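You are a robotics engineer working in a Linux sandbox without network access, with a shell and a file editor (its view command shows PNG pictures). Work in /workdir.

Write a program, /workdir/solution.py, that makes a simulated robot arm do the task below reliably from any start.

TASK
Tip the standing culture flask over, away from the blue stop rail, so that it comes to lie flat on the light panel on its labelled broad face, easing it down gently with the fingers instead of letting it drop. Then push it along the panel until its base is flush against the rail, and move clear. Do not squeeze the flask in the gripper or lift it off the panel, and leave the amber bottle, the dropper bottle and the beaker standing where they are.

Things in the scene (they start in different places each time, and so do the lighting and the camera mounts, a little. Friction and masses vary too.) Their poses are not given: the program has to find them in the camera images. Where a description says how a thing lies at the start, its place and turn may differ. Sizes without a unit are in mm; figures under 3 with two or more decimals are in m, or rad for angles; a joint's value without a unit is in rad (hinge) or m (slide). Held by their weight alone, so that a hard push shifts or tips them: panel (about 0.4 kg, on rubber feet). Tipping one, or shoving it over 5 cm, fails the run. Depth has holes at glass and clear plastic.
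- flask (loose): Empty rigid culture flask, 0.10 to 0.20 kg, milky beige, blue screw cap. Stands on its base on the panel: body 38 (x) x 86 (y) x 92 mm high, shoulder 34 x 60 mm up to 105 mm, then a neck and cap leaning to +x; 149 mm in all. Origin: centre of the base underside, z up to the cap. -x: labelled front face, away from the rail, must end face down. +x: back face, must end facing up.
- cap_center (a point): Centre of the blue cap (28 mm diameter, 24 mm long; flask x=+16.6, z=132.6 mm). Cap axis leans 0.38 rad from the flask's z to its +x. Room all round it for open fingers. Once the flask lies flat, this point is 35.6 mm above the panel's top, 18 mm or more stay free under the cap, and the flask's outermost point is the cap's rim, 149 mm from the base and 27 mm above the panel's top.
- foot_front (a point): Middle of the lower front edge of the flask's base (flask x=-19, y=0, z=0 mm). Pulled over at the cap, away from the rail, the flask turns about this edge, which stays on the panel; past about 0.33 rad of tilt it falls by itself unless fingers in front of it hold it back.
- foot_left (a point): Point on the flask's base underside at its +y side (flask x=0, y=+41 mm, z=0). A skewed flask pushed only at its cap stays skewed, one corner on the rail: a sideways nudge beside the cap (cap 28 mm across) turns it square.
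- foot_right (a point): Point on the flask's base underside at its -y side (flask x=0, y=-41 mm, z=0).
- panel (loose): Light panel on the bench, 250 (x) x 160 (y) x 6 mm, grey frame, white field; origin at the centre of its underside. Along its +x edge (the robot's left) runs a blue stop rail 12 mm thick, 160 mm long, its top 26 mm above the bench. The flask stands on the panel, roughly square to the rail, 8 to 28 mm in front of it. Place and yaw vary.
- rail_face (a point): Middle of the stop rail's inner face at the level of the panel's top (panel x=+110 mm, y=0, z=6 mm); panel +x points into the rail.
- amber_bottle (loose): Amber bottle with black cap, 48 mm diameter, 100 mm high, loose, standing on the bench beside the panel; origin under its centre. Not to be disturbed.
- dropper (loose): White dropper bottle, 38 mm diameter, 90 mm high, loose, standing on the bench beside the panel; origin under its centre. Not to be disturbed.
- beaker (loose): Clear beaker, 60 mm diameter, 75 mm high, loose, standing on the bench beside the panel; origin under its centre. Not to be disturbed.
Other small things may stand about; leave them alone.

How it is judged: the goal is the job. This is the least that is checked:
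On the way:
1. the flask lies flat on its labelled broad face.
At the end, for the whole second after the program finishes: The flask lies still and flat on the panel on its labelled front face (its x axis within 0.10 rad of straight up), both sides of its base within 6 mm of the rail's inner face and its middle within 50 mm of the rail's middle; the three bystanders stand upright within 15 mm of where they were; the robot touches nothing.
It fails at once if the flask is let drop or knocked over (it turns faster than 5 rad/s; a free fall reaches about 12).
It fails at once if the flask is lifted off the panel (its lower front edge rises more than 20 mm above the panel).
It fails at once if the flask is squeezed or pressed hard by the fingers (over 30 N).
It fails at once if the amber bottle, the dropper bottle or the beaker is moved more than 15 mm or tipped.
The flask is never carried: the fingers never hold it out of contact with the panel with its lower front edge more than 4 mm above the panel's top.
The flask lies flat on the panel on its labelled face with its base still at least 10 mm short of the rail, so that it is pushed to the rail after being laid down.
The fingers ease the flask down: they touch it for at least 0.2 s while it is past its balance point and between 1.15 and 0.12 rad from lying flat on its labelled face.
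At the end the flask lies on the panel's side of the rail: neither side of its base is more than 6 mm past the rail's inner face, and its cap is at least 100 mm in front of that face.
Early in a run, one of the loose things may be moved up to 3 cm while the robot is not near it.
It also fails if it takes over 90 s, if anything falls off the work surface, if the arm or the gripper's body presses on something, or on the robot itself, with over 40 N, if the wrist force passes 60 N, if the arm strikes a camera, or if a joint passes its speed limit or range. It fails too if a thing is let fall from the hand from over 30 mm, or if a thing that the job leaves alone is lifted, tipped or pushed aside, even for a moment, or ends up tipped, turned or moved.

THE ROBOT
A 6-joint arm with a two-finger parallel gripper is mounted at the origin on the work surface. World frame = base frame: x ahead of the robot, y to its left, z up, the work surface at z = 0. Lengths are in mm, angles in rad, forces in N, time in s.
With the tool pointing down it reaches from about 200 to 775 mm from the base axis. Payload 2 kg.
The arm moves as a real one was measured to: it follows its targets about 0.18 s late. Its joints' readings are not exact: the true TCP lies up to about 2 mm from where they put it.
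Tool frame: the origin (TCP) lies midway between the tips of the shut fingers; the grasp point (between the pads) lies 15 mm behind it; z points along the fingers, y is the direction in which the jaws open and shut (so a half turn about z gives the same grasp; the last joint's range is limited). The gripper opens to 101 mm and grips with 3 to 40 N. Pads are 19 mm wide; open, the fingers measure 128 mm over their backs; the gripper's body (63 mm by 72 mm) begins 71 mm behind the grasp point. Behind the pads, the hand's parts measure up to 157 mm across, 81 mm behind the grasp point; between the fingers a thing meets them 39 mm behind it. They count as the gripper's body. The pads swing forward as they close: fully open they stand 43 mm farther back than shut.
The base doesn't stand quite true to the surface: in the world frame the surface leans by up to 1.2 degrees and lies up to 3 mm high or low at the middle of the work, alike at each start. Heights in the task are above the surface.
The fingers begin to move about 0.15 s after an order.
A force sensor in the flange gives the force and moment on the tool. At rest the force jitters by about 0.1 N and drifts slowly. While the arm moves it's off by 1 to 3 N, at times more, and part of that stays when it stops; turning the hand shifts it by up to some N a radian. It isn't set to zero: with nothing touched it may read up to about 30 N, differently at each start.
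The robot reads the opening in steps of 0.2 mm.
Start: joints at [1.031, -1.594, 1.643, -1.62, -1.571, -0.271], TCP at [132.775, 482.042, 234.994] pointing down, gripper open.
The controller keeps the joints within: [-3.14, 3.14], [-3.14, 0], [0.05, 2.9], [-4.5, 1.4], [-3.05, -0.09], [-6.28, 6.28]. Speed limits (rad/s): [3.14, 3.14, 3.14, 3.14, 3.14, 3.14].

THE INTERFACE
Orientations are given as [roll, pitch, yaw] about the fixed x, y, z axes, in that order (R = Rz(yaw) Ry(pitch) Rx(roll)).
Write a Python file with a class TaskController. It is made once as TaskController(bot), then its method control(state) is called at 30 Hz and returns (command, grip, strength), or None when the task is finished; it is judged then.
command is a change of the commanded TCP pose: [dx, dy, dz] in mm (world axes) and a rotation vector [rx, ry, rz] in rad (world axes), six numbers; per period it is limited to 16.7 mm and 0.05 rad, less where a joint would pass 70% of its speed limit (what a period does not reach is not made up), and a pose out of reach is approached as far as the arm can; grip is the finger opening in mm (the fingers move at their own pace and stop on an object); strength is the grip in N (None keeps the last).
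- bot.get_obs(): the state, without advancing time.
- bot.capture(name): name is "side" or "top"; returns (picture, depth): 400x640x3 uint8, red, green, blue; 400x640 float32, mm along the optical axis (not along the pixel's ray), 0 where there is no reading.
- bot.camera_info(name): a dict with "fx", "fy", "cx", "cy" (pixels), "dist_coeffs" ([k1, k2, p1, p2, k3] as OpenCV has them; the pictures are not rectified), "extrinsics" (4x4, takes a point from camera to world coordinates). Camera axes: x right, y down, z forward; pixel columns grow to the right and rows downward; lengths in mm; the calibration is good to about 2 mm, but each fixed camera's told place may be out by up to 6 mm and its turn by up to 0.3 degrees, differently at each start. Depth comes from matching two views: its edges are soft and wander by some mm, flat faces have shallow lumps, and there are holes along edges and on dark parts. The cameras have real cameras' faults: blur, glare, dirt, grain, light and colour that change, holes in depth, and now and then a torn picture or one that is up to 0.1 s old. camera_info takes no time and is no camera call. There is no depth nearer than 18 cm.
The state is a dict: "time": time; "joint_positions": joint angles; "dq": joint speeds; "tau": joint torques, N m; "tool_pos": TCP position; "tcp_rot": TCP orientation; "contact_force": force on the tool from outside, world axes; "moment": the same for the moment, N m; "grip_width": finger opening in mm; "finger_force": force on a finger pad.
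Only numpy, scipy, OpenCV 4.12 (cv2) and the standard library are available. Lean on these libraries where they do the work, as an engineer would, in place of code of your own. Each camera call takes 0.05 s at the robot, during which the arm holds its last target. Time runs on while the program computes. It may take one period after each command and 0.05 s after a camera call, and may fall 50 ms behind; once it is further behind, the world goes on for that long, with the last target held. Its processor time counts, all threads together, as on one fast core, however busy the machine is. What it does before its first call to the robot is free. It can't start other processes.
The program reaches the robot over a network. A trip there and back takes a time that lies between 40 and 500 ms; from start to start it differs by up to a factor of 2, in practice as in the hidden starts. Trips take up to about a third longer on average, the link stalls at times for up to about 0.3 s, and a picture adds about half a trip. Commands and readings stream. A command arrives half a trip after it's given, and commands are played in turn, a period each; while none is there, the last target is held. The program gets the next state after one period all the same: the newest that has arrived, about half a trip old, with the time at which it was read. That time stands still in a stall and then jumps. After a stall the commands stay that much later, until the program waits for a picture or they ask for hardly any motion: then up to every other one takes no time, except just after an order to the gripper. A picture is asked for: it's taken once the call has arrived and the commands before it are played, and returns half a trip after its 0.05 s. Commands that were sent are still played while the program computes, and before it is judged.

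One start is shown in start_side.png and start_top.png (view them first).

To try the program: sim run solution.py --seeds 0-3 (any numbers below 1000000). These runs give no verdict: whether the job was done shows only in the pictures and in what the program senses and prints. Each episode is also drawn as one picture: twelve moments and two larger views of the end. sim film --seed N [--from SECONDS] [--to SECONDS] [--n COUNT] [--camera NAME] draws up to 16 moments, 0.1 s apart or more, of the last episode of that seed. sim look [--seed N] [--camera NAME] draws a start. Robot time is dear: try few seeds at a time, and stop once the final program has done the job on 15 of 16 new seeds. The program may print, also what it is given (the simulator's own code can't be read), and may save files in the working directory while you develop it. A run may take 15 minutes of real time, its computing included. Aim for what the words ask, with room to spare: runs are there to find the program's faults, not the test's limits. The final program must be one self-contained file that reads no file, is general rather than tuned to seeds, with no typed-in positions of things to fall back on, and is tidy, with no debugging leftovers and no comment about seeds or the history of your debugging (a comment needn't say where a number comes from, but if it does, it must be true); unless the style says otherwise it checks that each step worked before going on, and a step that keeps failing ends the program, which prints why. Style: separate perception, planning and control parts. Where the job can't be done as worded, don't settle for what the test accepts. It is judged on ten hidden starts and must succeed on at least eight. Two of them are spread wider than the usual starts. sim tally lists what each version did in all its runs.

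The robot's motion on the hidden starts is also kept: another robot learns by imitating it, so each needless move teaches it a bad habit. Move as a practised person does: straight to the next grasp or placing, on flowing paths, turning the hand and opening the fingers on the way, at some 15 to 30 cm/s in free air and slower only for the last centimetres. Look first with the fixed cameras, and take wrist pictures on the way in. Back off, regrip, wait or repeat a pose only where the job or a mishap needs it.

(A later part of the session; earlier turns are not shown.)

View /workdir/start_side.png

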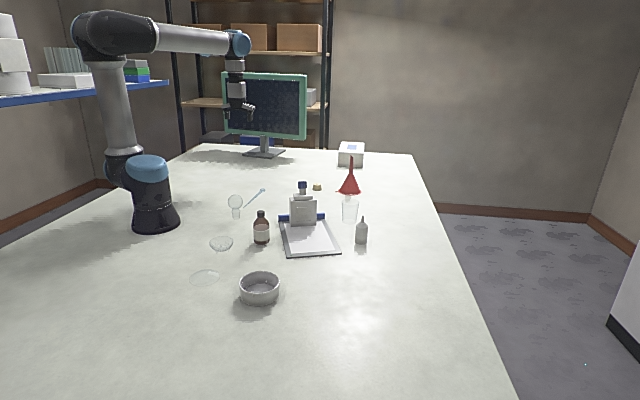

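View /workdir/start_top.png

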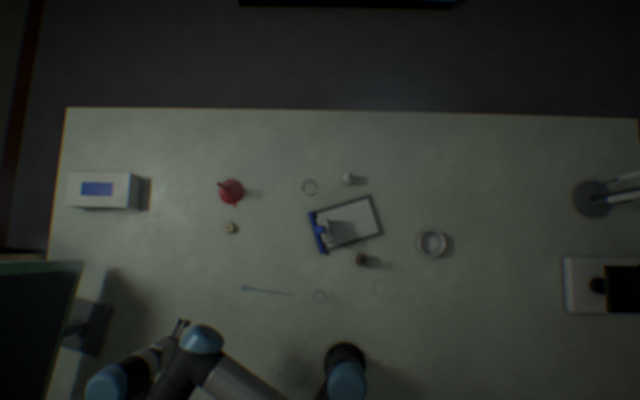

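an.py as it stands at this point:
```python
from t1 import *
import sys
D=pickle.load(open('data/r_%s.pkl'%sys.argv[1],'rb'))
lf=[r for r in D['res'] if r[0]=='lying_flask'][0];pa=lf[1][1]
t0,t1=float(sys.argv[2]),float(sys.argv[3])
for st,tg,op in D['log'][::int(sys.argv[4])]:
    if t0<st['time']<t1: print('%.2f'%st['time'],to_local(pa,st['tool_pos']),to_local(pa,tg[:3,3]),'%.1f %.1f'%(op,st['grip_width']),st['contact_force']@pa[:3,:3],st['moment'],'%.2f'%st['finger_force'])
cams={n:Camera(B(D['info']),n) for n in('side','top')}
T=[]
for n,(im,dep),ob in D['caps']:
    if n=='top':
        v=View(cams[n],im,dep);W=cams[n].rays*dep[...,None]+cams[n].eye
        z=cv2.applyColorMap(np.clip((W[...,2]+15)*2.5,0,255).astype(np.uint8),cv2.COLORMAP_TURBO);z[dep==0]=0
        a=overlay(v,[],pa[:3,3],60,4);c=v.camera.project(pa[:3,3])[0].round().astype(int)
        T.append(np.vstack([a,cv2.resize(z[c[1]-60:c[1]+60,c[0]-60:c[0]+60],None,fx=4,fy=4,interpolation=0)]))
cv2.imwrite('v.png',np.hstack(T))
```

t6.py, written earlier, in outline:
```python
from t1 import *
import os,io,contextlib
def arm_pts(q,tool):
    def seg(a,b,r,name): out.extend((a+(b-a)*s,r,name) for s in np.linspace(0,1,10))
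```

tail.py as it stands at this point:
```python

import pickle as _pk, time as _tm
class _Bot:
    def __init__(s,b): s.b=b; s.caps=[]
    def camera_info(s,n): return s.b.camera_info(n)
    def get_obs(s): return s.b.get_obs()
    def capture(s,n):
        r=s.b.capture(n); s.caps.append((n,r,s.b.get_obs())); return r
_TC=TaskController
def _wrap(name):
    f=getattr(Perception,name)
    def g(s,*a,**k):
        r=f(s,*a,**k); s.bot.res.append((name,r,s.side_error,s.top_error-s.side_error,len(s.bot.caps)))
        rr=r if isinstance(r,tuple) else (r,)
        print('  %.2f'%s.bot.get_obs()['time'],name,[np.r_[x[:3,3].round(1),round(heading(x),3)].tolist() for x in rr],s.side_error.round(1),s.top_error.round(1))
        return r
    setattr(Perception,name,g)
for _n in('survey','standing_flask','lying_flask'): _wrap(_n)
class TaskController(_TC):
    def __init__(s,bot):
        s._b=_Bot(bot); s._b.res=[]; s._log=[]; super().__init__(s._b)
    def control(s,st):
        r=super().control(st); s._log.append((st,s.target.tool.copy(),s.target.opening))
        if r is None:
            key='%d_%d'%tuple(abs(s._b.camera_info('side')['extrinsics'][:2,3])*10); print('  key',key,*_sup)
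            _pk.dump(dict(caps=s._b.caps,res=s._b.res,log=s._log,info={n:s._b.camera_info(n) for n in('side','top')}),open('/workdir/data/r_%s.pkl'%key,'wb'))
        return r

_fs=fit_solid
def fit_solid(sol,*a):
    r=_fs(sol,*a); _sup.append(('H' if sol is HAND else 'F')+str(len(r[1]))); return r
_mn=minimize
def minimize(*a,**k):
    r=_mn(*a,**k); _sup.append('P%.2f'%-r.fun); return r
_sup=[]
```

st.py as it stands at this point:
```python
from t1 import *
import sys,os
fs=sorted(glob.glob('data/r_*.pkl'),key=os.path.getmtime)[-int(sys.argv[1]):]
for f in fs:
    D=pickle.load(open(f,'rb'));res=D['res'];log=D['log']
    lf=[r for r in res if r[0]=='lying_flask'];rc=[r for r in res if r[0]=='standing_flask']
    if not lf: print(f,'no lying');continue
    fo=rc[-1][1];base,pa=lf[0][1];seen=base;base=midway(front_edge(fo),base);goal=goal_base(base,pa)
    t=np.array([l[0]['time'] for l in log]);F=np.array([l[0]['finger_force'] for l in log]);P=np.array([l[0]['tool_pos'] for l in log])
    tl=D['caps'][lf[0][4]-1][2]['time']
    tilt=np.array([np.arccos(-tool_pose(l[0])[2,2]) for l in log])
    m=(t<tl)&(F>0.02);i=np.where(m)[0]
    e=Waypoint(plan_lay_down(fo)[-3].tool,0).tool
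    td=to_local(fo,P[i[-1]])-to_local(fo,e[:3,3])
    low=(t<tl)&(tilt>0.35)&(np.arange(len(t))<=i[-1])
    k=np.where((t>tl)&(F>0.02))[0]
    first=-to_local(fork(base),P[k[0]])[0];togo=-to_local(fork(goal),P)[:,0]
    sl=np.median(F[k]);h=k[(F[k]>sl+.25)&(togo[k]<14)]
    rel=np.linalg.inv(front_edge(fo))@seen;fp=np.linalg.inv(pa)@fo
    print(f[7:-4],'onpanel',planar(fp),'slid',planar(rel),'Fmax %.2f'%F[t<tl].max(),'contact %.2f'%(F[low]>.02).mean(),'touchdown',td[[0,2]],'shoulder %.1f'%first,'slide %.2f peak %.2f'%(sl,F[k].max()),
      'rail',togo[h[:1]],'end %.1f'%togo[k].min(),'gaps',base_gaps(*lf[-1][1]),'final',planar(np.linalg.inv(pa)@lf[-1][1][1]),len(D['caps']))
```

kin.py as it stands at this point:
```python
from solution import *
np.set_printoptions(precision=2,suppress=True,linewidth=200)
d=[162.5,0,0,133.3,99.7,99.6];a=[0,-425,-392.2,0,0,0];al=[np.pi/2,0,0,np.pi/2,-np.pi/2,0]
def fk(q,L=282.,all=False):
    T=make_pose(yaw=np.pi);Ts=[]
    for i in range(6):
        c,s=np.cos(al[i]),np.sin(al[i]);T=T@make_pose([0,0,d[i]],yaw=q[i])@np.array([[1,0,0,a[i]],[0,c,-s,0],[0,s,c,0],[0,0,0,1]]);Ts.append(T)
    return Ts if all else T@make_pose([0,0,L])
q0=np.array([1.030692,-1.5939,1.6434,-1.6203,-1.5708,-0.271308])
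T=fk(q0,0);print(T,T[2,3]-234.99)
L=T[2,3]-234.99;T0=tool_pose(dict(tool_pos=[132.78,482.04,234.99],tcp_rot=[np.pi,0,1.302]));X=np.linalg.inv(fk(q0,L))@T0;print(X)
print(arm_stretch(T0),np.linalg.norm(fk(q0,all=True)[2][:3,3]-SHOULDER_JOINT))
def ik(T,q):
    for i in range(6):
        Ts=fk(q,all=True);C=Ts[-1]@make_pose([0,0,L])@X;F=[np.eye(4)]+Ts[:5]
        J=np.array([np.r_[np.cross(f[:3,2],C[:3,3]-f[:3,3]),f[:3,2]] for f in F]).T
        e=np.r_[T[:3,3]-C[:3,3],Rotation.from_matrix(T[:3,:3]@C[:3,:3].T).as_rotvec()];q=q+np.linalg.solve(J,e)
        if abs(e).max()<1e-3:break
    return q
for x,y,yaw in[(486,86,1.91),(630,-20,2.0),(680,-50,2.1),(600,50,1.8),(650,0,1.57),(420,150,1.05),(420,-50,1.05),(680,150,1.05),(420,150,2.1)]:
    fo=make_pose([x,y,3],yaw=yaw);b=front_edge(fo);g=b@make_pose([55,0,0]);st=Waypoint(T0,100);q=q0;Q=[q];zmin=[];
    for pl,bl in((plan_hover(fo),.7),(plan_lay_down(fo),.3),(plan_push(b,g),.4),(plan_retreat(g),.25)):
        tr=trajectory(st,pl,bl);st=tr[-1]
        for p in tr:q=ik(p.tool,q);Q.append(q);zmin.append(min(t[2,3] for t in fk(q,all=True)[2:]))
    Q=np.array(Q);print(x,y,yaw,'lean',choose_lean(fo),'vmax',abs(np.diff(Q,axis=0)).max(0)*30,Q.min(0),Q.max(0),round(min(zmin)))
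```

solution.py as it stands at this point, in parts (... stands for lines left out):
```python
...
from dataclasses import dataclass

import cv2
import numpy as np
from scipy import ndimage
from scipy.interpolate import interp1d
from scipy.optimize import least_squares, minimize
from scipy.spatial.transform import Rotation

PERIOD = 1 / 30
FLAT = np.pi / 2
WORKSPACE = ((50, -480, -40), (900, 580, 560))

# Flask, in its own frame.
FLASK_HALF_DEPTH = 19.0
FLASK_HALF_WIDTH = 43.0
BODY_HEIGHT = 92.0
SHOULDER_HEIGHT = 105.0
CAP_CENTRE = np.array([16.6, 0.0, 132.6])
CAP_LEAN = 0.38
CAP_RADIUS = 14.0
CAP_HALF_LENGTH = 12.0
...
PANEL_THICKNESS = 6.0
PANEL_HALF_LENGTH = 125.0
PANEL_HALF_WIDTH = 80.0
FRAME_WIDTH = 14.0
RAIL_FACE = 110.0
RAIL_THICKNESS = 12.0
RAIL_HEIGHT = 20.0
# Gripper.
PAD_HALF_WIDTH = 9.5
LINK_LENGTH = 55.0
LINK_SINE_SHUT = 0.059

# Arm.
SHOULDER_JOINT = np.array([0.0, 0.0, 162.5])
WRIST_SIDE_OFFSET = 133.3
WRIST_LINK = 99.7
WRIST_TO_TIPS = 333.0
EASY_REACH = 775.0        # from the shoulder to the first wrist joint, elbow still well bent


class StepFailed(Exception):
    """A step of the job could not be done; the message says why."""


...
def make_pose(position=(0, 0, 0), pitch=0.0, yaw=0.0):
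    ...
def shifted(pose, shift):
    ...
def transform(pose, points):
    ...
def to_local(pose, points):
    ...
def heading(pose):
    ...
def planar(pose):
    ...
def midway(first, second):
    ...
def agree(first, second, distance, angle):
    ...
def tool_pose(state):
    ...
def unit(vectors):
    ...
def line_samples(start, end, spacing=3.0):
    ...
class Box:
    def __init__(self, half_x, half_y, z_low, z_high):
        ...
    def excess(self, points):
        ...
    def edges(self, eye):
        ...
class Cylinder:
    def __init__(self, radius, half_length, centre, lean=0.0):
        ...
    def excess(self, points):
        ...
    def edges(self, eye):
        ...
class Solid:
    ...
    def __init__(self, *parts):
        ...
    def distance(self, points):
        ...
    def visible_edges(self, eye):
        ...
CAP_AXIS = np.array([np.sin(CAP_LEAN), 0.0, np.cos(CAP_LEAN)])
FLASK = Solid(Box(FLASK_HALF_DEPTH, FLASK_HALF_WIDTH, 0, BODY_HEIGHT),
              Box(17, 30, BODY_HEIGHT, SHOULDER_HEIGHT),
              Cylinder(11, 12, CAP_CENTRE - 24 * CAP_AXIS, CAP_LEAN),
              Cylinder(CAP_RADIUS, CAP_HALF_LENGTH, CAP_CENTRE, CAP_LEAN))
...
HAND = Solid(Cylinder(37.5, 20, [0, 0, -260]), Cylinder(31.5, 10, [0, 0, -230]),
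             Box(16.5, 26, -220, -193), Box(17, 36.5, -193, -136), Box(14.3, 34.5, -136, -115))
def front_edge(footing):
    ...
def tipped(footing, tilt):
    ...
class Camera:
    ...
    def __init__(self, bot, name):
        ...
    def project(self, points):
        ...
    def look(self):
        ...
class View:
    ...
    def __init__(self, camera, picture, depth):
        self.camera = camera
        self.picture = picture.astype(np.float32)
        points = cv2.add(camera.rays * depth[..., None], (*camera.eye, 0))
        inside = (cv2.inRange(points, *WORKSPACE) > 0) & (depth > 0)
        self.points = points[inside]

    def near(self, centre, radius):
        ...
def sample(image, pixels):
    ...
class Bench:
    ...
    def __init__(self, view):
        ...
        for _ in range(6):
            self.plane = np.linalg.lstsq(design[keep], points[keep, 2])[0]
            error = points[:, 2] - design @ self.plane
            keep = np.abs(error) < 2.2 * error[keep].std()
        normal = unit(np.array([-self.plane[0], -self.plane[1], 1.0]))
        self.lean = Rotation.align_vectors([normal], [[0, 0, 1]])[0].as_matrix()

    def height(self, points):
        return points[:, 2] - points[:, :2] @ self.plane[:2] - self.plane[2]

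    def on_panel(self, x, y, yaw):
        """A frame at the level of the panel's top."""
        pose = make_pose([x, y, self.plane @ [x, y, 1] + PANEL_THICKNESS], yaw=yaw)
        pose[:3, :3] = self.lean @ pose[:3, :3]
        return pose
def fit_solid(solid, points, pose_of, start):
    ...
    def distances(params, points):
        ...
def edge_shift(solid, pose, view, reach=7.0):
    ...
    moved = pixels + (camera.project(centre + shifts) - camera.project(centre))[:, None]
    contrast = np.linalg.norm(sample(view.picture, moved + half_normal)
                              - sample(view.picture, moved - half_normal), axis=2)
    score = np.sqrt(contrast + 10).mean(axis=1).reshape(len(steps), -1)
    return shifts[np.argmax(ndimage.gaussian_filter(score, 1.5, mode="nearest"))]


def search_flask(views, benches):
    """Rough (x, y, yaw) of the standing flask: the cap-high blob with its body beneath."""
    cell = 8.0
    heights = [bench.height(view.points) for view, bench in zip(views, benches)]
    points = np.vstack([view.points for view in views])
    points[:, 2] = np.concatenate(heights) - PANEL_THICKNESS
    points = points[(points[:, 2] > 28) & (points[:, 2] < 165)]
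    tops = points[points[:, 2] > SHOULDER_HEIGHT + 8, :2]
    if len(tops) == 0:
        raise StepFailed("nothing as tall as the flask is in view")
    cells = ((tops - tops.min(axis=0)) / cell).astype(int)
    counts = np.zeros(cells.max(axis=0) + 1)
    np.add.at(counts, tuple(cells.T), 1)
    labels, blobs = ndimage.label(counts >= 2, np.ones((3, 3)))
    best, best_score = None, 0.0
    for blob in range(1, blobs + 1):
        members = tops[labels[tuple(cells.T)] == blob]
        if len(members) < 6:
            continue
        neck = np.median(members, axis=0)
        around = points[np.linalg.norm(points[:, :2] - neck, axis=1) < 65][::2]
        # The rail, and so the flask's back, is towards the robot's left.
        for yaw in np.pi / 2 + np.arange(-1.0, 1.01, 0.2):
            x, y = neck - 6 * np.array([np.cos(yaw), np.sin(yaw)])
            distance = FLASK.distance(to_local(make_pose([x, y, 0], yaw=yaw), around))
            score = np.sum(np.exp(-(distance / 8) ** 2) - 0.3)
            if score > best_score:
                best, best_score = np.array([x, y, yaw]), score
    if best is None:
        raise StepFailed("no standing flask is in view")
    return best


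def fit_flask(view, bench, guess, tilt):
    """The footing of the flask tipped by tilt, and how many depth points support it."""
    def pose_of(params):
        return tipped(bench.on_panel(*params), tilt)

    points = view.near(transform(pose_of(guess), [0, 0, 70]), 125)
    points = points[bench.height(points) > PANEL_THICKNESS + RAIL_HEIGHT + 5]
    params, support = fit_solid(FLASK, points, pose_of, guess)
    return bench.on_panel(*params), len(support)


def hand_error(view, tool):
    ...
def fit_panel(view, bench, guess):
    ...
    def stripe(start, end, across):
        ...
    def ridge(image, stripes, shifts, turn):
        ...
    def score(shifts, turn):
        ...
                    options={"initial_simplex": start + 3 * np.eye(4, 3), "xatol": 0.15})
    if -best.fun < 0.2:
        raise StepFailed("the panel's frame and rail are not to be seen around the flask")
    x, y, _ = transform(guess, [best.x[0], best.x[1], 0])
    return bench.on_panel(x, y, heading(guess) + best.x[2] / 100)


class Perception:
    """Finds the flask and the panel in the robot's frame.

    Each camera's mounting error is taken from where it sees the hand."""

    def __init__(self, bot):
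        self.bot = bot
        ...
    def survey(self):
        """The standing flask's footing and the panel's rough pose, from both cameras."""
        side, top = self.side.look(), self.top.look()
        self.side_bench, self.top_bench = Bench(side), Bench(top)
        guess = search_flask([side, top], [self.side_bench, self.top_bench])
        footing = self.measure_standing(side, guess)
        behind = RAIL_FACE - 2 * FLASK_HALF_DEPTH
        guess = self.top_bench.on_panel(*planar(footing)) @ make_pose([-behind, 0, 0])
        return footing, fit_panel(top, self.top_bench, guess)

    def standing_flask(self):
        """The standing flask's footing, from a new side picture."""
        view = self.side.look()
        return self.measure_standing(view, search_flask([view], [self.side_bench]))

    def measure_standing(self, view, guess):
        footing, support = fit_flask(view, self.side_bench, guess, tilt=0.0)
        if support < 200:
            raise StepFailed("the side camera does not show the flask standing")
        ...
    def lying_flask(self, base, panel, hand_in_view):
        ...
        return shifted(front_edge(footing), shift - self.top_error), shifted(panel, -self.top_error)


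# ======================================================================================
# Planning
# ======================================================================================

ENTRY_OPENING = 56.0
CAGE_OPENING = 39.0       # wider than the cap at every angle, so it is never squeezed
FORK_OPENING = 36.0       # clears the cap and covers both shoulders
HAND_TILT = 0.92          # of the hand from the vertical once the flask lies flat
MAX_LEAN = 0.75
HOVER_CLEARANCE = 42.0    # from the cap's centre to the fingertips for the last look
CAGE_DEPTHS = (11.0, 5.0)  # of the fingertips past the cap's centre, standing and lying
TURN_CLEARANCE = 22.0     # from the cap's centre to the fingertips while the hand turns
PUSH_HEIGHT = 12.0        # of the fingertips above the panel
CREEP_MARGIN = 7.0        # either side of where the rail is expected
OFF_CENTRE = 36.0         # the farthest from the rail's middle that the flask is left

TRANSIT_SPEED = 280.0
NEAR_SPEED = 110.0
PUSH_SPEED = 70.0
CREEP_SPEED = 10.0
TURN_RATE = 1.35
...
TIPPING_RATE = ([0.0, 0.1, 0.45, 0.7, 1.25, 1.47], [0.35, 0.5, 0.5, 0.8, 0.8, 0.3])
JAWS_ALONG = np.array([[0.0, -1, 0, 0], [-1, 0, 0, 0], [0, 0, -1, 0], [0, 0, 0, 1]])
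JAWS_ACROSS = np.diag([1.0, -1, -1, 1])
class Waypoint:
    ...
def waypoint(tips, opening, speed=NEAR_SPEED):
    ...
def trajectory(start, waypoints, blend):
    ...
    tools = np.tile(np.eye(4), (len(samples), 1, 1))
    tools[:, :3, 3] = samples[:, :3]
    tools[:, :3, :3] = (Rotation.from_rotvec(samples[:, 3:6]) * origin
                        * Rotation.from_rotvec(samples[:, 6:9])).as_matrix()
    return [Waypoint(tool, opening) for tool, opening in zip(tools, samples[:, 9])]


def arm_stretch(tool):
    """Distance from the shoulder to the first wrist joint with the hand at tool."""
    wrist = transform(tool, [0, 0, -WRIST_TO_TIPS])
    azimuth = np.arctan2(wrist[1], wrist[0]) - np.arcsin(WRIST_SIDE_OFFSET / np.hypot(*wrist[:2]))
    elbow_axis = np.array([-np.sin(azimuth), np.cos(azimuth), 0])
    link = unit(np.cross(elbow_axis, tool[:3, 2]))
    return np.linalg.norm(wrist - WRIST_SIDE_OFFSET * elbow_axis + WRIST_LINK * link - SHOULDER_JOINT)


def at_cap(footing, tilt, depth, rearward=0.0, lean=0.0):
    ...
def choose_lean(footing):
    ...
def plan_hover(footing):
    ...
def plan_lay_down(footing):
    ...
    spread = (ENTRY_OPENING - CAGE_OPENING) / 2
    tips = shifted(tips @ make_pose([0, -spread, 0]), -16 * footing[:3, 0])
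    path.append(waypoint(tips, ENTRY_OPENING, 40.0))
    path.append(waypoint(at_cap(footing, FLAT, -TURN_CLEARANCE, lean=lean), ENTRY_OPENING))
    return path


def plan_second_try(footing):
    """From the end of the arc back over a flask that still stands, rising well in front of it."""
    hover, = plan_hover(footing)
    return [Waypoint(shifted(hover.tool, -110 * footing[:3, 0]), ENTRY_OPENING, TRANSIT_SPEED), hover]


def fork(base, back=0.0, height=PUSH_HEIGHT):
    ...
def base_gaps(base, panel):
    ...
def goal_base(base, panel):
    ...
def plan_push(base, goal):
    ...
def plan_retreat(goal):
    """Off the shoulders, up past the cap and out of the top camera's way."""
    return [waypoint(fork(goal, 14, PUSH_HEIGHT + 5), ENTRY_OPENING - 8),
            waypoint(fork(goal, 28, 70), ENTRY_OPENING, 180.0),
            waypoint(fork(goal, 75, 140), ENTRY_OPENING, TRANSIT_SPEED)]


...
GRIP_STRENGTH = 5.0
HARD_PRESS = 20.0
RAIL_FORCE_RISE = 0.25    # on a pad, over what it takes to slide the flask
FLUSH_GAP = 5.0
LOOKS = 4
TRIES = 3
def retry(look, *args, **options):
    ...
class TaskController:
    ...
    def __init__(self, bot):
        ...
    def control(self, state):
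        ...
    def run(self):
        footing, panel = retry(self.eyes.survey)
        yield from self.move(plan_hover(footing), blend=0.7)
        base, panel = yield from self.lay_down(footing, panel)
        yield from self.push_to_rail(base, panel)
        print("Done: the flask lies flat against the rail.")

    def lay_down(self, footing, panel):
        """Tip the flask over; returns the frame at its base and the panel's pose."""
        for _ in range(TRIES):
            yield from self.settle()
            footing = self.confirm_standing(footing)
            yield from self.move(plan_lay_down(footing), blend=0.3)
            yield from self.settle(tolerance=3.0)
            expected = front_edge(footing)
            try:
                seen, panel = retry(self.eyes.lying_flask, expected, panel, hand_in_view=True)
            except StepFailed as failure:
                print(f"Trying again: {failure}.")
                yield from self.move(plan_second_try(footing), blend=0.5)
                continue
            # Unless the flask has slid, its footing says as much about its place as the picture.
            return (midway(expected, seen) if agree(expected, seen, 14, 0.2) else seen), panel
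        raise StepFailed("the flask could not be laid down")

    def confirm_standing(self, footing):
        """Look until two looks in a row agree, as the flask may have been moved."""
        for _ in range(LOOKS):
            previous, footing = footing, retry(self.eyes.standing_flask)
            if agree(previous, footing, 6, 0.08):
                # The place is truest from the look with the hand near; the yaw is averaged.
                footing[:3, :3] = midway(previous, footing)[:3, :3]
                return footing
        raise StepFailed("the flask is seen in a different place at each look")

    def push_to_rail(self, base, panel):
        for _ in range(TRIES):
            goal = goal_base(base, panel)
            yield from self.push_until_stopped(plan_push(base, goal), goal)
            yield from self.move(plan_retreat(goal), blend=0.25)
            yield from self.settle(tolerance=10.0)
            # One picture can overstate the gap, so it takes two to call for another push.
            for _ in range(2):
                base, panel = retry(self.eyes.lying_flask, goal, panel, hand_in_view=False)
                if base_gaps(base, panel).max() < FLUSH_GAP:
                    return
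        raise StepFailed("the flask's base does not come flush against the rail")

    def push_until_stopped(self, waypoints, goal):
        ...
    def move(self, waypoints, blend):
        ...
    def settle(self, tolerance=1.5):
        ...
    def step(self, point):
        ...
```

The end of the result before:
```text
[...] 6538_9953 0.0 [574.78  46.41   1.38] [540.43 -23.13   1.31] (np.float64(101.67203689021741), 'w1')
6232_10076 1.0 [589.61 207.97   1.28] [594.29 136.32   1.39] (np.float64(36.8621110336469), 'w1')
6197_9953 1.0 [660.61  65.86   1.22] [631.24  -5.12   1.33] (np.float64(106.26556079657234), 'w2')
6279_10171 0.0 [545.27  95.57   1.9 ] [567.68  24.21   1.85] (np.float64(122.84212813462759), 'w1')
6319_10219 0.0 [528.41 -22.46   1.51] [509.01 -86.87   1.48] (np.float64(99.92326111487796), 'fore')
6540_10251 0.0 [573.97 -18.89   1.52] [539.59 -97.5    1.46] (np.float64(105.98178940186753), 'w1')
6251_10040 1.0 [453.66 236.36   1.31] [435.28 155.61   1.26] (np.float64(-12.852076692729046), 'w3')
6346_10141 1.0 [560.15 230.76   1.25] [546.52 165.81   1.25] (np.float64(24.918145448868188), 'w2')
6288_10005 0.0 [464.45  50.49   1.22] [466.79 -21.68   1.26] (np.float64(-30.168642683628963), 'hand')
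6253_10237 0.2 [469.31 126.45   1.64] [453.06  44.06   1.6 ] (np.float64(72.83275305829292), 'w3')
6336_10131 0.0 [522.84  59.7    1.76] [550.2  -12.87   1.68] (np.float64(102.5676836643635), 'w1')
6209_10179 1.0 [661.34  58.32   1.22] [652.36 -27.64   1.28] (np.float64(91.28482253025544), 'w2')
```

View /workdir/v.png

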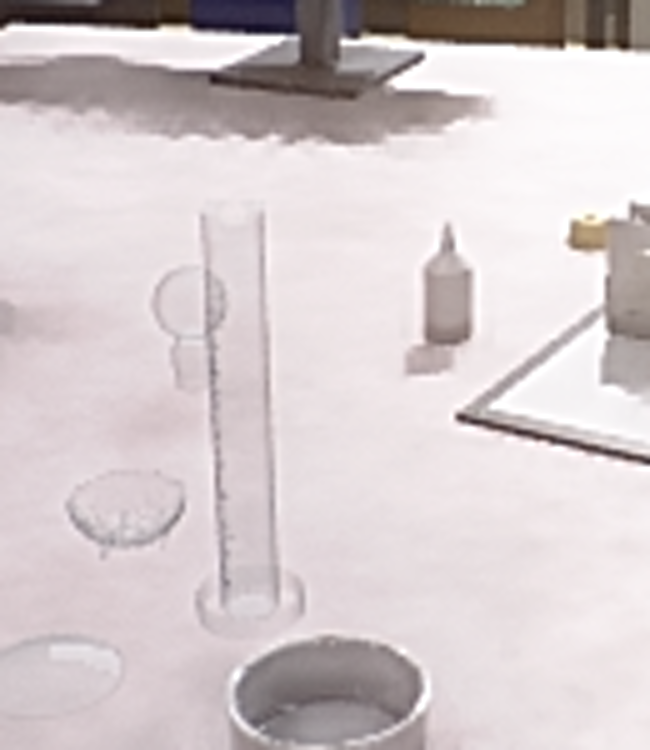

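```bash
cd /workdir; sim film --seed 18 --from 5.5 --to 10 --n 9 --camera side; python3 an.py 6251_10040 6.4 7.4 1 | cut -c1-130;  python3 an.py 6319_10219 7.2 7.9 1 | cut -c1-130
```

View /workdir/pics/part_1_18.png

```text
picture: /workdir/pics/part_1_18.png
6.42 [-44.7   -3.14  55.62] [-51.72  -3.6   41.84] 39.0 39.0 [-7.24 -0.79  5.56] [-1.11  0.45  0.15] 0.20
6.46 [-45.74  -3.21  53.83] [-52.22  -3.63  40.61] 39.0 39.0 [-6.77 -1.61  5.18] [-1.12  0.46  0.14] 0.21
6.48 [-46.45  -3.25  52.54] [-52.7   -3.65  39.37] 39.0 39.0 [-6.63 -2.09  5.42] [-1.14  0.46  0.14] 0.21
6.53 [-47.54  -3.32  50.52] [-53.17  -3.68  38.13] 39.0 39.0 [-6.63 -1.83  4.93] [-1.13  0.46  0.14] 0.21
6.55 [-48.13  -3.35  49.38] [-53.62  -3.7   36.89] 39.0 39.0 [-7.22 -1.79  5.11] [-1.13  0.47  0.13] 0.21
6.58 [-48.86  -3.4   47.91] [-54.07  -3.73  35.64] 39.0 39.0 [-6.63 -1.15  4.34] [-1.16  0.46  0.15] 0.21
6.62 [-49.56  -3.49  46.53] [-54.51  -3.75  34.41] 39.0 39.0 [-7.41 -2.35  5.06] [-1.13  0.45  0.15] 0.20
6.65 [-50.18  -3.5   45.15] [-54.99  -3.77  33.29] 39.2 39.0 [-7.2  -2.35  5.18] [-1.14  0.47  0.13] 0.21
6.69 [-50.91  -3.53  43.5 ] [-55.55  -3.8   32.4 ] 39.8 39.0 [-6.27 -1.56  6.75] [-1.14  0.47  0.12] 0.21
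6.72 [-51.32  -3.55  42.52] [-56.23  -3.83  31.82] 40.8 39.0 [-6.22 -2.02  6.12] [-1.15  0.47  0.13] 0.21
6.75 [-51.85  -3.57  41.25] [-57.06  -3.87  31.61] 42.4 39.0 [-6.25 -1.69  5.07] [-1.16  0.47  0.14] 0.21
6.79 [-52.49  -3.62  39.67] [-58.03  -3.92  31.76] 44.5 39.0 [-5.54 -1.63  4.92] [-1.18  0.47  0.13] 0.21
6.83 [-52.98  -3.65  38.42] [-59.14  -3.97  32.2 ] 46.9 39.0 [-5.1  -1.16  4.41] [-1.19  0.47  0.13] 0.21
6.85 [-53.35  -3.67  37.5 ] [-60.42  -4.03  32.86] 49.5 39.0 [-6.08 -0.95  4.84] [-1.19  0.47  0.14] 0.21
6.89 [-53.95  -3.68  36.03] [-61.96  -4.1   33.73] 51.7 39.0 [-6.09 -1.6   3.96] [-1.2   0.47  0.12] 0.21
6.92 [-54.34  -3.68  35.23] [-63.84  -4.19  34.81] 53.6 39.2 [-6.19 -2.02  4.02] [-1.23  0.48  0.09] 0.22
6.95 [-54.91  -3.7   34.3 ] [-66.05  -4.29  36.11] 54.8 39.5 [-7.04 -1.31  5.26] [-1.19  0.47  0.13] 0.21
6.97 [-55.39  -3.71  33.73] [-68.43  -4.4   37.52] 55.6 39.7 [-6.94 -1.38  4.88] [-1.24  0.48  0.12] 0.22
7.03 [-56.48  -3.74  33.01] [-70.71  -4.51  38.88] 55.9 41.8 [-7.15 -1.06  5.26] [-1.11  0.46  0.14] 0.00
7.06 [-57.36  -3.79  32.84] [-72.61  -4.6   40.02] 56.0 43.4 [-6.37 -1.46  5.27] [-1.1   0.45  0.13] 0.00
7.08 [-58.12  -3.82  32.88] [-73.95  -4.66  40.82] 56.0 44.6 [-7.12 -1.49  5.49] [-1.09  0.45  0.13] 0.00
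7.12 [-59.57  -3.9   33.24] [-74.73  -4.7   41.28] 56.0 48.0 [-6.68 -1.34  5.12] [-1.11  0.46  0.14] 0.00
7.15 [-60.61  -3.96  33.63] [-75.06  -4.71  41.48] 56.0 49.6 [-5.6  -0.48  5.73] [-1.09  0.44  0.13] 0.00
7.18 [-62.18  -4.04  34.33] [-75.16  -4.72  41.54] 56.0 52.0 [-6.2  -1.68  5.42] [-1.06  0.46  0.15] 0.00
7.22 [-63.94  -4.14  35.2 ] [-75.16  -4.72  41.54] 56.0 53.8 [-6.13 -0.38  6.06] [-1.09  0.44  0.13] 0.00
7.26 [-66.27  -4.3   36.43] [-75.16  -4.72  41.54] 56.0 55.2 [-7.56 -1.28  6.27] [-1.09  0.46  0.13] 0.00
7.29 [-68.09  -4.43  37.43] [-75.16  -4.72  41.54] 56.0 55.7 [-7.8  -1.08  5.73] [-1.12  0.44  0.12] 0.00
7.33 [-69.73  -4.55  38.35] [-75.16  -4.72  41.54] 56.0 56.0 [-8.37 -1.7   5.14] [-1.09  0.45  0.14] 0.00
7.35 [-70.79  -4.63  38.96] [-75.16  -4.72  41.54] 56.0 56.0 [-7.03 -2.42  5.16] [-1.1   0.45  0.13] 0.00
7.38 [-71.96  -4.71  39.64] [-75.16  -4.72  41.54] 56.0 56.0 [-7.08 -1.56  5.  ] [-1.08  0.43  0.13] 0.00
7.23 [-68.27 -13.62  47.54] [-76.69 -14.07  36.55] 47.4 39.0 [  2.78 -17.71  -2.42] [-1.32  0.    0.96] 0.21
7.28 [-68.95 -13.66  45.93] [-78.01 -14.12  37.27] 49.9 39.0 [  3.32 -17.48  -3.88] [-1.29  0.    0.94] 0.21
7.30 [-69.35 -13.69  44.98] [-79.6  -14.19  38.18] 52.2 39.0 [  3.62 -18.34  -3.15] [-1.34  0.    0.96] 0.21
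7.33 [-69.86 -13.72  43.72] [-81.53 -14.27  39.31] 53.9 39.0 [  3.53 -18.61  -3.95] [-1.31 -0.    0.98] 0.21
7.37 [-70.35 -13.74  42.47] [-83.8  -14.36  40.66] 55.0 39.0 [  2.18 -18.09  -3.98] [-1.3  -0.02  0.96] 0.21
7.41 [-70.96 -13.77  40.95] [-86.19 -14.46  42.09] 55.7 39.0 [  3.18 -18.59  -3.5 ] [-1.34 -0.02  0.96] 0.21
7.43 [-71.34 -13.79  40.09] [-88.43 -14.55  43.44] 55.9 39.0 [  2.93 -18.88  -3.85] [-1.35 -0.03  0.99] 0.21
7.47 [-72.02 -13.81  38.81] [-90.24 -14.63  44.53] 56.0 39.2 [  2.92 -18.39  -3.74] [-1.41 -0.03  0.96] 0.21
7.50 [-72.47 -13.82  38.18] [-91.47 -14.68  45.28] 56.0 39.7 [  3.69 -18.44  -3.75] [-1.42 -0.04  0.95] 0.23
7.53 [-73.16 -13.85  37.6 ] [-92.14 -14.7   45.68] 56.0 40.6 [  3.44 -18.01  -3.79] [-1.44 -0.04  0.94] 0.22
7.58 [-74.14 -13.89  37.14] [-92.41 -14.71  45.84] 56.0 42.2 [  2.69 -18.01  -3.06] [-1.3  -0.04  0.94] 0.00
7.61 [-75.07 -13.93  37.06] [-92.47 -14.72  45.88] 56.0 44.3 [  2.65 -17.69  -2.92] [-1.28 -0.04  0.95] 0.00
7.63 [-75.87 -13.94  37.17] [-92.47 -14.72  45.88] 56.0 45.9 [  3.34 -18.16  -2.38] [-1.29 -0.02  0.95] 0.00
7.67 [-77.09 -14.    37.54] [-92.47 -14.72  45.88] 56.0 48.3 [  2.77 -18.69  -2.66] [-1.26 -0.05  0.93] 0.00
7.71 [-78.93 -14.11  38.33] [-92.47 -14.72  45.88] 56.0 51.5 [  1.94 -17.6   -3.74] [-1.23 -0.06  0.95] 0.00
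7.74 [-80.64 -14.19  39.18] [-92.47 -14.72  45.88] 56.0 53.4 [  2.18 -17.56  -3.14] [-1.27 -0.05  0.92] 0.00
7.78 [-82.5  -14.3   40.16] [-92.47 -14.72  45.88] 56.0 54.7 [  3.24 -17.41  -3.09] [-1.26 -0.05  0.93] 0.00
7.81 [-84.38 -14.4   41.19] [-92.47 -14.72  45.88] 56.0 55.5 [  2.66 -18.14  -3.82] [-1.22 -0.06  0.93] 0.00
7.84 [-86.16 -14.5   42.18] [-92.47 -14.72  45.88] 56.0 55.8 [  2.9  -18.75  -4.82] [-1.21 -0.07  0.92] 0.00
7.88 [-87.72 -14.58  43.06] [-92.47 -14.72  45.88] 56.0 56.0 [  2.66 -18.81  -3.52] [-1.25 -0.05  0.93] 0.00
```

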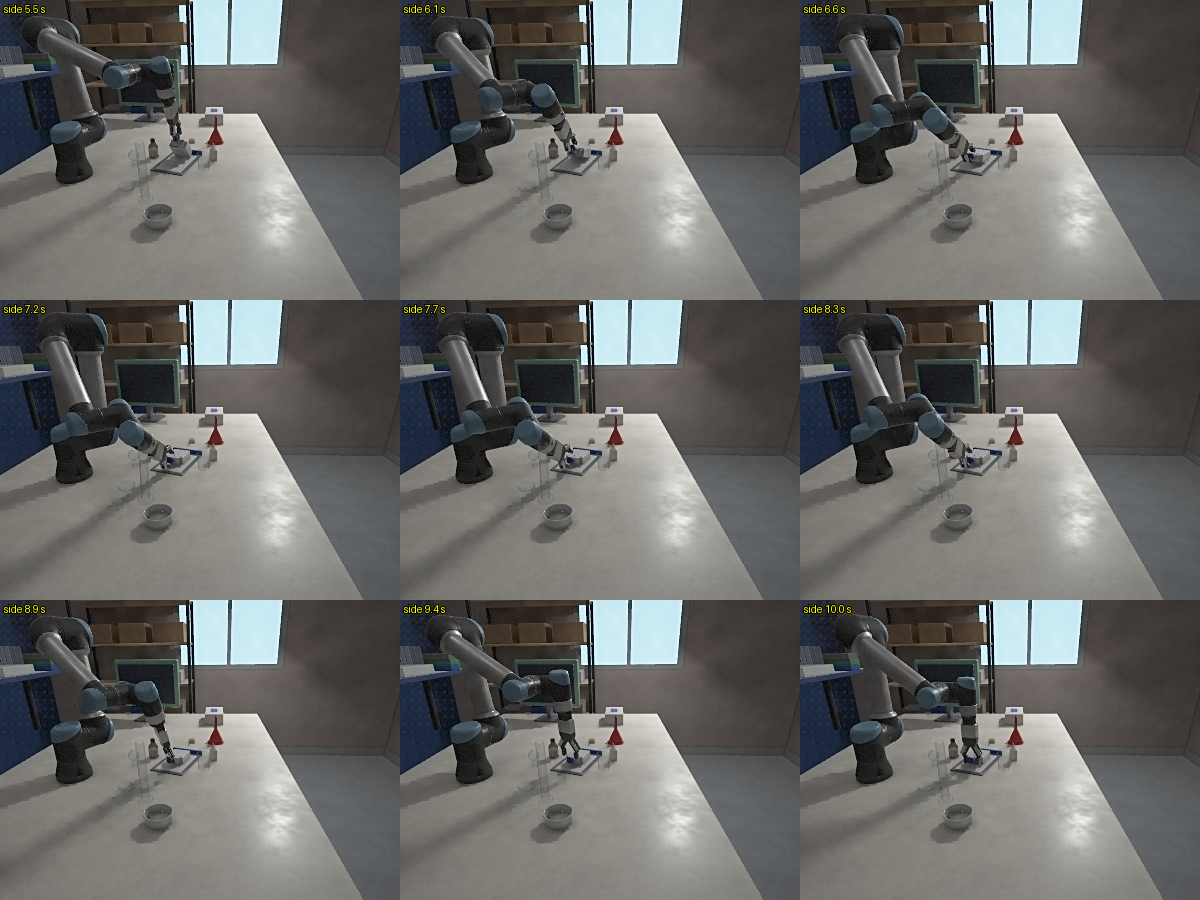

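```bash
cd /workdir; python3 - <<'E'
s=open('solution.py').read()
def rep(a,b):
    global s
    assert s.count(a)==1,a
    s=s.replace(a,b)
rep('''        self.points = points[inside]
''','''        self.points = points[inside]
        self.holes = (depth == 0).astype(np.uint8)
''')
rep('''def search_flask(views, benches):
    """Rough (x, y, yaw) of the standing flask: the cap-high blob with its body beneath."""
    cell = 8.0
    heights = [bench.height(view.points) for view, bench in zip(views, benches)]
    points = np.vstack([view.points for view in views])
    points[:, 2] = np.concatenate(heights) - PANEL_THICKNESS
''','''def search_flask(points):
    """Rough (x, y, yaw) of the standing flask: the cap-high blob with its body beneath.

    The points' z is their height over the panel's top."""
    cell = 8.0
''')
rep('''    def height(self, points):
        return points[:, 2] - points[:, :2] @ self.plane[:2] - self.plane[2]
''','''    def over_panel(self, points):
        """The points with their height over the panel's top as z."""
        height = points[:, 2] - points[:, :2] @ self.plane[:2] - self.plane[2] - PANEL_THICKNESS
        return np.column_stack([points[:, :2], height])
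''')
rep("bench.height(points) > PANEL_THICKNESS + RAIL_HEIGHT + 5","bench.over_panel(points)[:, 2] > RAIL_HEIGHT + 5")
rep('''class Perception:''','''def tall_things(views, footing):
    """Points on tall things where the wrist swings out, in front of the flask.

    Glass gives no depth, so an upright line counts as glass as far up from the bench as it
    lies in the holes of both cameras."""
    step = 20.0
    spots = np.dstack(np.meshgrid(np.arange(-520, -100, 12.0), np.arange(-300, 301, 12.0), [0.0]))
    spots = transform(footing, spots.reshape(-1, 3))
    glass = []
    for height in np.arange(step, 400, step):
        for view in views:
            if len(spots):
                pixels = view.camera.project(spots + [0, 0, height])
                spots = spots[sample(view.holes, pixels[None])[0] > 0]
        glass.append(spots + [0, 0, height + step])
    points = np.vstack([view.points for view in views])
    x, y, _ = to_local(footing, points).T
    points = points[(x < -100) & (np.abs(y) < 300) & (points[:, 0] > 200) & (points[:, 2] > 60)]
    cells, counts = np.unique(np.round(points / step), axis=0, return_counts=True)
    return np.vstack([*glass, step * cells[counts > 5]])


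class Perception:''')
rep('''        self.holes = (depth == 0).astype(np.uint8)
''','''        # Specks in a hole are filled, and the thin holes along edges dropped.
        holes = cv2.medianBlur((depth == 0).astype(np.uint8), 3)
        self.holes = cv2.morphologyEx(holes, cv2.MORPH_OPEN, np.ones((4, 4), np.uint8), anchor=(2, 2))
'''.replace("np.ones((4, 4), np.uint8), anchor=(2, 2))","np.ones((5, 5), np.uint8))"))
rep('''        """The standing flask's footing and the panel's rough pose, from both cameras."""''','''        """The standing flask's footing, the panel's rough pose and points to keep clear of."""''')
rep('''        guess = search_flask([side, top], [self.side_bench, self.top_bench])
''','''        guess = search_flask(np.vstack([self.side_bench.over_panel(side.points),
                                        self.top_bench.over_panel(top.points)]))
''')
rep("return footing, fit_panel(top, self.top_bench, guess)","return footing, fit_panel(top, self.top_bench, guess), tall_things([side, top], footing)")
rep('''    def standing_flask(self):
        """The standing flask's footing, from a new side picture."""
        view = self.side.look()
        return self.measure_standing(view, search_flask([view], [self.side_bench]))''','''    def standing_flask(self, footing):
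        """The standing flask's footing from a new side picture, near where it stood."""
        view = self.side.look()
        points = self.side_bench.over_panel(view.near(footing[:3, 3], 120))
        return self.measure_standing(view, search_flask(points))''')
a=s.index("def arm_stretch(");b=s.index("def plan_second_try(")
s=s[:a]+'''def arm_line(tool):
    """Corners of the arm's centre line, from the gripper's body back to the elbow.

    None if the arm would be stretched beyond easy reach."""
    wrist = transform(tool, [0, 0, -WRIST_TO_TIPS])
    azimuth = np.arctan2(wrist[1], wrist[0]) - np.arcsin(WRIST_SIDE_OFFSET / np.hypot(*wrist[:2]))
    elbow_axis = np.array([-np.sin(azimuth), np.cos(azimuth), 0])
    knuckle = wrist + WRIST_LINK * unit(np.cross(elbow_axis, tool[:3, 2]))
    forearm_end = knuckle - WRIST_SIDE_OFFSET * elbow_axis
    span = forearm_end - SHOULDER_JOINT
    stretch = np.linalg.norm(span)
    if stretch > EASY_REACH:
        return None
    along = (UPPER_ARM ** 2 - FOREARM ** 2 + stretch ** 2) / (2 * stretch)
    elbow = (SHOULDER_JOINT + along * unit(span)
             + np.sqrt(UPPER_ARM ** 2 - along ** 2) * np.cross(unit(span), elbow_axis))
    return np.array([transform(tool, [0, 0, -100]), wrist, knuckle, forearm_end, elbow])


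@dataclass(frozen=True)
class Posture:
    """How the hand stands once the flask lies flat.

    It tilts with the flask, though less far, and may lean about the jaws' axis, which keeps
    the pads in their planes."""
    tilt: float = HAND_TILTS[0]
    lean: float = 0.0

    @property
    def rim(self):
        """How far behind the cap's centre the rim then rests on the front pad."""
        skew = FLAT - CAP_LEAN - self.tilt
        return CAP_HALF_LENGTH * np.cos(skew) - CAP_RADIUS * np.sin(skew)


def at_cap(footing, depth, share=0.0, posture=Posture(), rearward=0.0):
    """Fingertips reaching depth past the cap's centre, a share of the way from upright to flat.

    The jaws open in the plane of tipping."""
    centre = transform(tipped(np.eye(4), share * FLAT), CAP_CENTRE)
    return (footing @ make_pose(centre, pitch=-share * posture.tilt) @ JAWS_ALONG
            @ make_pose([0, -rearward, -posture.rim], pitch=share * posture.lean)
            @ make_pose([0, 0, posture.rim + depth]))


def choose_posture(footing, obstacles):
    """The plainest posture that is within easy reach and keeps the arm clear of the obstacles."""
    postures = [Posture(tilt, lean) for tilt in HAND_TILTS for lean in HAND_LEANS]
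    postures.sort(key=lambda posture: abs(posture.lean) + 2 * (HAND_TILTS[0] - posture.tilt))
    tree = KDTree(obstacles)
    best, best_clearance = None, 0.0
    for posture in postures:
        lines = [arm_line(at_cap(footing, -TURN_CLEARANCE, share, posture))
                 for share in (0.6, 0.8, 1.0)]
        if any(line is None for line in lines):
            continue
        points = np.vstack([np.linspace(line[:-1], line[1:], 12).reshape(-1, 3) for line in lines])
        clearance = tree.query(points)[0].min() - ARM_RADIUS
        if clearance > ARM_CLEARANCE:
            return posture
        if clearance > best_clearance:
            best, best_clearance = posture, clearance
    if best is None:
        raise StepFailed("the arm has no reach or room to lay the flask down")
    return best


def plan_hover(footing):
    return [waypoint(at_cap(footing, -HOVER_CLEARANCE), ENTRY_OPENING, TRANSIT_SPEED)]


def plan_lay_down(footing, posture):
    """Down around the cap, along its arc about the flask's front edge, and out from under it."""
    path = [waypoint(at_cap(footing, -26), ENTRY_OPENING),
            waypoint(at_cap(footing, CAGE_DEPTH), CAGE_OPENING[1][0])]
    for share in np.linspace(0, 1, 41)[1:]:
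        tilt = share * FLAT
        opening = np.interp(tilt, *CAGE_OPENING)
        depth = np.interp(share, [0, 1], [CAGE_DEPTH, RIM_OVERLAP - posture.rim])
        # Past the balance point the cap rests on the front pad, not midway between the pads.
        skew = tilt - CAP_LEAN - share * posture.tilt
        half_cap = CAP_RADIUS * np.cos(skew) + CAP_HALF_LENGTH * abs(np.sin(skew))
        rearward = (opening / 2 - half_cap) * np.interp(tilt, [0.3, 0.7], [0, 1])
        tips = at_cap(footing, depth, share, posture, rearward)
        path.append(waypoint(tips, opening, CAP_CENTRE[2] * np.interp(tilt, *TIPPING_RATE)))
    # The front finger leaves level with the panel, so its slope sets down a cap still on it.
    tips = shifted(tips @ make_pose([0, -(ENTRY_OPENING - opening) / 2, 0]),
                   -RIM_OVERLAP / np.sin(posture.tilt) * footing[:3, 0])
    path.append(waypoint(tips, ENTRY_OPENING, 45.0))
    path.append(waypoint(at_cap(footing, -TURN_CLEARANCE, 1.0, posture), ENTRY_OPENING))
    return path


'''+s[b:]
a=s.index("ENTRY_OPENING = ");b=s.index("TURN_CLEARANCE = ")
s=s[:a]+'''ENTRY_OPENING = 56.0
# The opening by the flask's tilt: snug over the balance point, always wider than the cap.
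CAGE_OPENING = ([0.0, 0.12, 0.7, 1.4], [50.0, 39.0, 39.0, 47.0])
FORK_OPENING = 36.0       # clears the cap and covers both shoulders
HAND_TILTS = (0.92, 0.8, 0.68)
HAND_LEANS = np.arange(-0.45, 0.61, 0.15)    # positive towards the robot
ARM_CLEARANCE = 35.0
HOVER_CLEARANCE = 42.0    # from the cap's centre to the fingertips for the last look
CAGE_DEPTH = 11.0         # of the fingertips past the centre of the standing flask's cap
RIM_OVERLAP = 13.0        # of the front fingertip past the rim of the lying flask's cap
'''+s[b:]
rep("WRIST_SIDE_OFFSET = 133.3\n","UPPER_ARM = 425.0\nFOREARM = 392.2\nWRIST_SIDE_OFFSET = 133.3\n")
rep("EASY_REACH =","ARM_RADIUS = 50.0\nEASY_REACH =")
rep("from scipy.spatial.transform","from scipy.spatial import KDTree\nfrom scipy.spatial.transform")
rep("fork(goal, 75, 140)","fork(goal, 115, 115)")
rep("LOOKS = 4","LOOKS = 6")
rep("footing, panel = retry(self.eyes.survey)","footing, panel, obstacles = retry(self.eyes.survey)")
rep("self.lay_down(footing, panel)","self.lay_down(footing, panel, obstacles)");rep("def lay_down(self, footing, panel)","def lay_down(self, footing, panel, obstacles)")
rep("            yield from self.move(plan_lay_down(footing), blend=0.3)","            posture = choose_posture(footing, obstacles)\n            yield from self.move(plan_lay_down(footing, posture), blend=0.3)")
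rep("retry(self.eyes.standing_flask)","retry(self.eyes.standing_flask, footing)")
rep('''so it takes two to call for another push.
            for _ in range(2):''','''so only several call for another push.
            for _ in range(LOOKS):''')
open('solution.py','w').write(s)
t=open('tail.py').read().replace("for x in rr]","for x in rr[:2]]")
t+='''
_cp=choose_posture
def choose_posture(f,o):
    p=_cp(f,o); p=globals().get('_force',p); _sup.append('%s obst %d max %d'%(p,len(o),o[:,2].max() if len(o) else 0)); _post.append((p.tilt,p.lean)); return p
_post=[]
'''
t=t.replace("dict(caps=","dict(post=_post,caps=")
open('tail.py','w').write(t)
t=open('st.py').read().replace("plan_lay_down(fo)","plan_lay_down(fo,Posture(*D['post'][-1]))");open('st.py','w').write(t)
t=open('kin.py').read().replace("plan_lay_down(fo)","plan_lay_down(fo,choose_posture(fo,np.zeros((0,3))))").replace("choose_lean(fo)","choose_posture(fo,np.zeros((0,3)))").replace("print(arm_stretch(T0),","print(arm_line(T0),[t[:3,3] for t in fk(q0,all=True)],");open('kin.py','w').write(t)
E
python3 kin.py | tail -15
cat > t7.py <<'E'
from t6 import *
class RB:
    def __init__(s,D):s.D=D;s.i=-1
    def camera_info(s,n):return s.D['info'][n]
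    def capture(s,n):s.i+=1;return s.D['caps'][s.i][1]
    def get_obs(s):return s.D['caps'][s.i][2]
for f in sorted(glob.glob('data/r_*.pkl'),key=os.path.getmtime):
    D=pickle.load(open(f,'rb'));t=time.time();P=Perception(RB(D));fo,pa,ob=P.survey();t1=time.time();po=choose_posture(fo,ob);t2=time.time()
    q=q0;st=Waypoint(T0,100);cl=[]
    for pl,bl in((plan_hover(fo),.7),(plan_lay_down(fo,po),.3),(plan_push(front_edge(fo),goal_base(front_edge(fo),pa)),.4)):
        tr=trajectory(st,pl,bl);st=tr[-1]
        for p in tr[::4]:q=ik(p.tool,q);cl.append(clear(q,p.tool,np.array([362,-183]),218))
    print(f[7:-4],planar(fo),len(ob),ob[ob[:,2].argmax()] if len(ob) else None,po,min(cl),round(t1-t,2),round(t2-t1,2))
E
python3 t7.py
```

```text
 [ 0.    0.    0.    1.  ]]
[[132.78 482.04 334.99]
 [132.78 482.04 567.99]
 [ 81.64 396.46 567.99]
 [196.06 328.08 567.99]
 [ -4.89  -8.17 587.39]] [array([  0. ,   0. , 162.5]), array([ -5.05,  -8.42, 587.39]), array([196.38, 327.54, 567.98]), array([ 82.06, 396.09, 567.98]), array([133.33, 481.59, 567.98]), array([133.33, 481.59, 468.38])] 557.0127576254811
486 86 1.91 lean Posture(tilt=0.92, lean=np.float64(-1.1102230246251565e-16)) vmax [0.67 0.46 0.51 0.72 0.46 0.81] [-0.66 -1.78  1.33 -2.22 -1.57 -2.32] [ 1.03 -0.88  2.03 -1.18 -1.11 -0.27] 178
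630 -20 2.0 lean Posture(tilt=0.92, lean=np.float64(0.29999999999999977)) vmax [0.66 0.47 0.8  0.84 0.54 0.87] [-0.71 -1.75  0.7  -2.07 -1.57 -2.45] [ 1.03 -0.52  1.85 -0.97 -0.93 -0.27] 173
680 -50 2.1 lean Posture(tilt=0.8, lean=np.float64(0.5999999999999999)) vmax [0.65 0.47 1.11 0.66 0.6  0.91] [-0.74 -1.74  0.81 -1.99 -1.57 -2.54] [ 1.03 -0.56  1.83 -1.22 -0.76 -0.27] 170
600 50 1.8 lean Posture(tilt=0.92, lean=np.float64(-1.1102230246251565e-16)) vmax [0.64 0.47 0.55 0.8  0.52 0.83] [-0.65 -1.72  0.97 -2.13 -1.57 -2.22] [ 1.03 -0.68  1.83 -1.07 -1.03 -0.27] 178
650 0 1.57 lean Posture(tilt=0.92, lean=np.float64(-1.1102230246251565e-16)) vmax [0.64 0.44 0.49 0.75 0.58 0.81] [-0.75 -1.72  1.05 -2.09 -1.57 -2.06] [ 1.03 -0.72  1.82 -1.17 -0.94 -0.18] 178
420 150 1.05 lean Posture(tilt=0.92, lean=np.float64(-1.1102230246251565e-16)) vmax [0.88 0.59 0.35 0.61 0.68 1.03] [-1.27 -2.06  1.64 -2.24 -1.57 -1.53] [ 1.03 -1.59  2.56 -1.58 -0.91  0.59] 178
420 -50 1.05 lean Posture(tilt=0.92, lean=np.float64(-1.1102230246251565e-16)) vmax [0.82 0.47 0.44 0.58 0.58 0.75] [-1.4  -1.97  1.64 -2.24 -1.57 -1.99] [ 1.03 -1.37  2.33 -1.51 -1.02  0.12] 178
680 150 1.05 lean Posture(tilt=0.92, lean=np.float64(-1.1102230246251565e-16)) vmax [0.58 0.46 0.57 0.37 0.69 0.79] [-0.7  -1.63  1.16 -2.28 -1.57 -1.31] [ 1.03 -1.06  2.08 -1.62 -0.66  0.57] 178
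420 150 2.1 lean Posture(tilt=0.92, lean=np.float64(-1.1102230246251565e-16)) vmax [0.68 0.49 0.52 0.69 0.43 0.81] [-0.53 -1.79  1.44 -2.24 -1.57 -2.39] [ 1.03 -0.95  2.15 -1.21 -1.16 -0.27] 178
6363_9996 [486.38  84.77   1.93] 44 [664.6   18.85 100.58] Posture(tilt=0.92, lean=np.float64(-1.1102230246251565e-16)) (np.float64(82.50275501085083), 'w1') 0.62 0.0
6435_10162 [502.31 104.12   1.16] 78 [226.56 100.98 102.6 ] Posture(tilt=0.92, lean=np.float64(-1.1102230246251565e-16)) (np.float64(-40.0), 'w3') 0.46 0.0
6538_9953 [574.78  46.41   1.38] 76 [694.32 -91.37  98.56] Posture(tilt=0.92, lean=np.float64(-1.1102230246251565e-16)) (np.float64(81.41115367119724), 'w1') 0.56 0.0
6232_10076 [589.61 207.97   1.28] 248 [ 366.21 -168.24  238.98] Posture(tilt=0.92, lean=np.float64(-0.30000000000000004)) (np.float64(74.21745070168905), 'w1') 0.56 0.01
6197_9953 [660.61  65.86   1.22] 158 [ 364.07 -188.16  240.94] Posture(tilt=0.92, lean=np.float64(-1.1102230246251565e-16)) (np.float64(73.4583231173254), 'w2') 0.64 0.0
6279_10171 [545.27  95.57   1.9 ] 18 [740.46  43.94  84.78] Posture(tilt=0.92, lean=np.float64(-1.1102230246251565e-16)) (np.float64(106.11121550085949), 'w1') 0.68 0.0
6319_10219 [528.41 -22.46   1.51] 46 [ 639.31 -177.4   104.59] Posture(tilt=0.92, lean=np.float64(-1.1102230246251565e-16)) (np.float64(80.14800466482995), 'fore') 0.56 0.0
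6540_10251 [573.97 -18.89   1.52] 39 [ 291.72 -127.92   61.8 ] Posture(tilt=0.92, lean=np.float64(-1.1102230246251565e-16)) (np.float64(88.28960466574091), 'w1') 0.52 0.0
6251_10040 [453.66 236.36   1.31] 518 [ 356.88 -176.59  238.79] Posture(tilt=0.8, lean=np.float64(-0.45)) (np.float64(49.83479293619435), 'w1') 0.64 0.04
6346_10141 [560.15 230.76   1.25] 209 [ 375.06 -180.01  240.07] Posture(tilt=0.92, lean=np.float64(-0.30000000000000004)) (np.float64(42.1790591977703), 'w1') 0.46 0.02
6288_10005 [464.45  50.49   1.22] 37 [ 283.54 -130.51   61.02] Posture(tilt=0.92, lean=np.float64(-1.1102230246251565e-16)) (np.float64(-36.15096824761403), 'hand') 0.58 0.0
6253_10237 [469.31 126.45   1.64] 34 [600.   0.  80.] Posture(tilt=0.92, lean=np.float64(-1.1102230246251565e-16)) (np.float64(71.60606583543628), 'w3') 0.61 0.0
6336_10131 [522.84  59.7    1.76] 87 [715.93 -53.63 139.77] Posture(tilt=0.92, lean=np.float64(-1.1102230246251565e-16)) (np.float64(82.66398517839386), 'w1') 0.59 0.0
6209_10179 [661.34  58.32   1.22] 156 [ 352.02 -189.75  239.84] Posture(tilt=0.92, lean=np.float64(-1.1102230246251565e-16)) (np.float64(75.55404807853218), 'w2') 0.54 0.0
```

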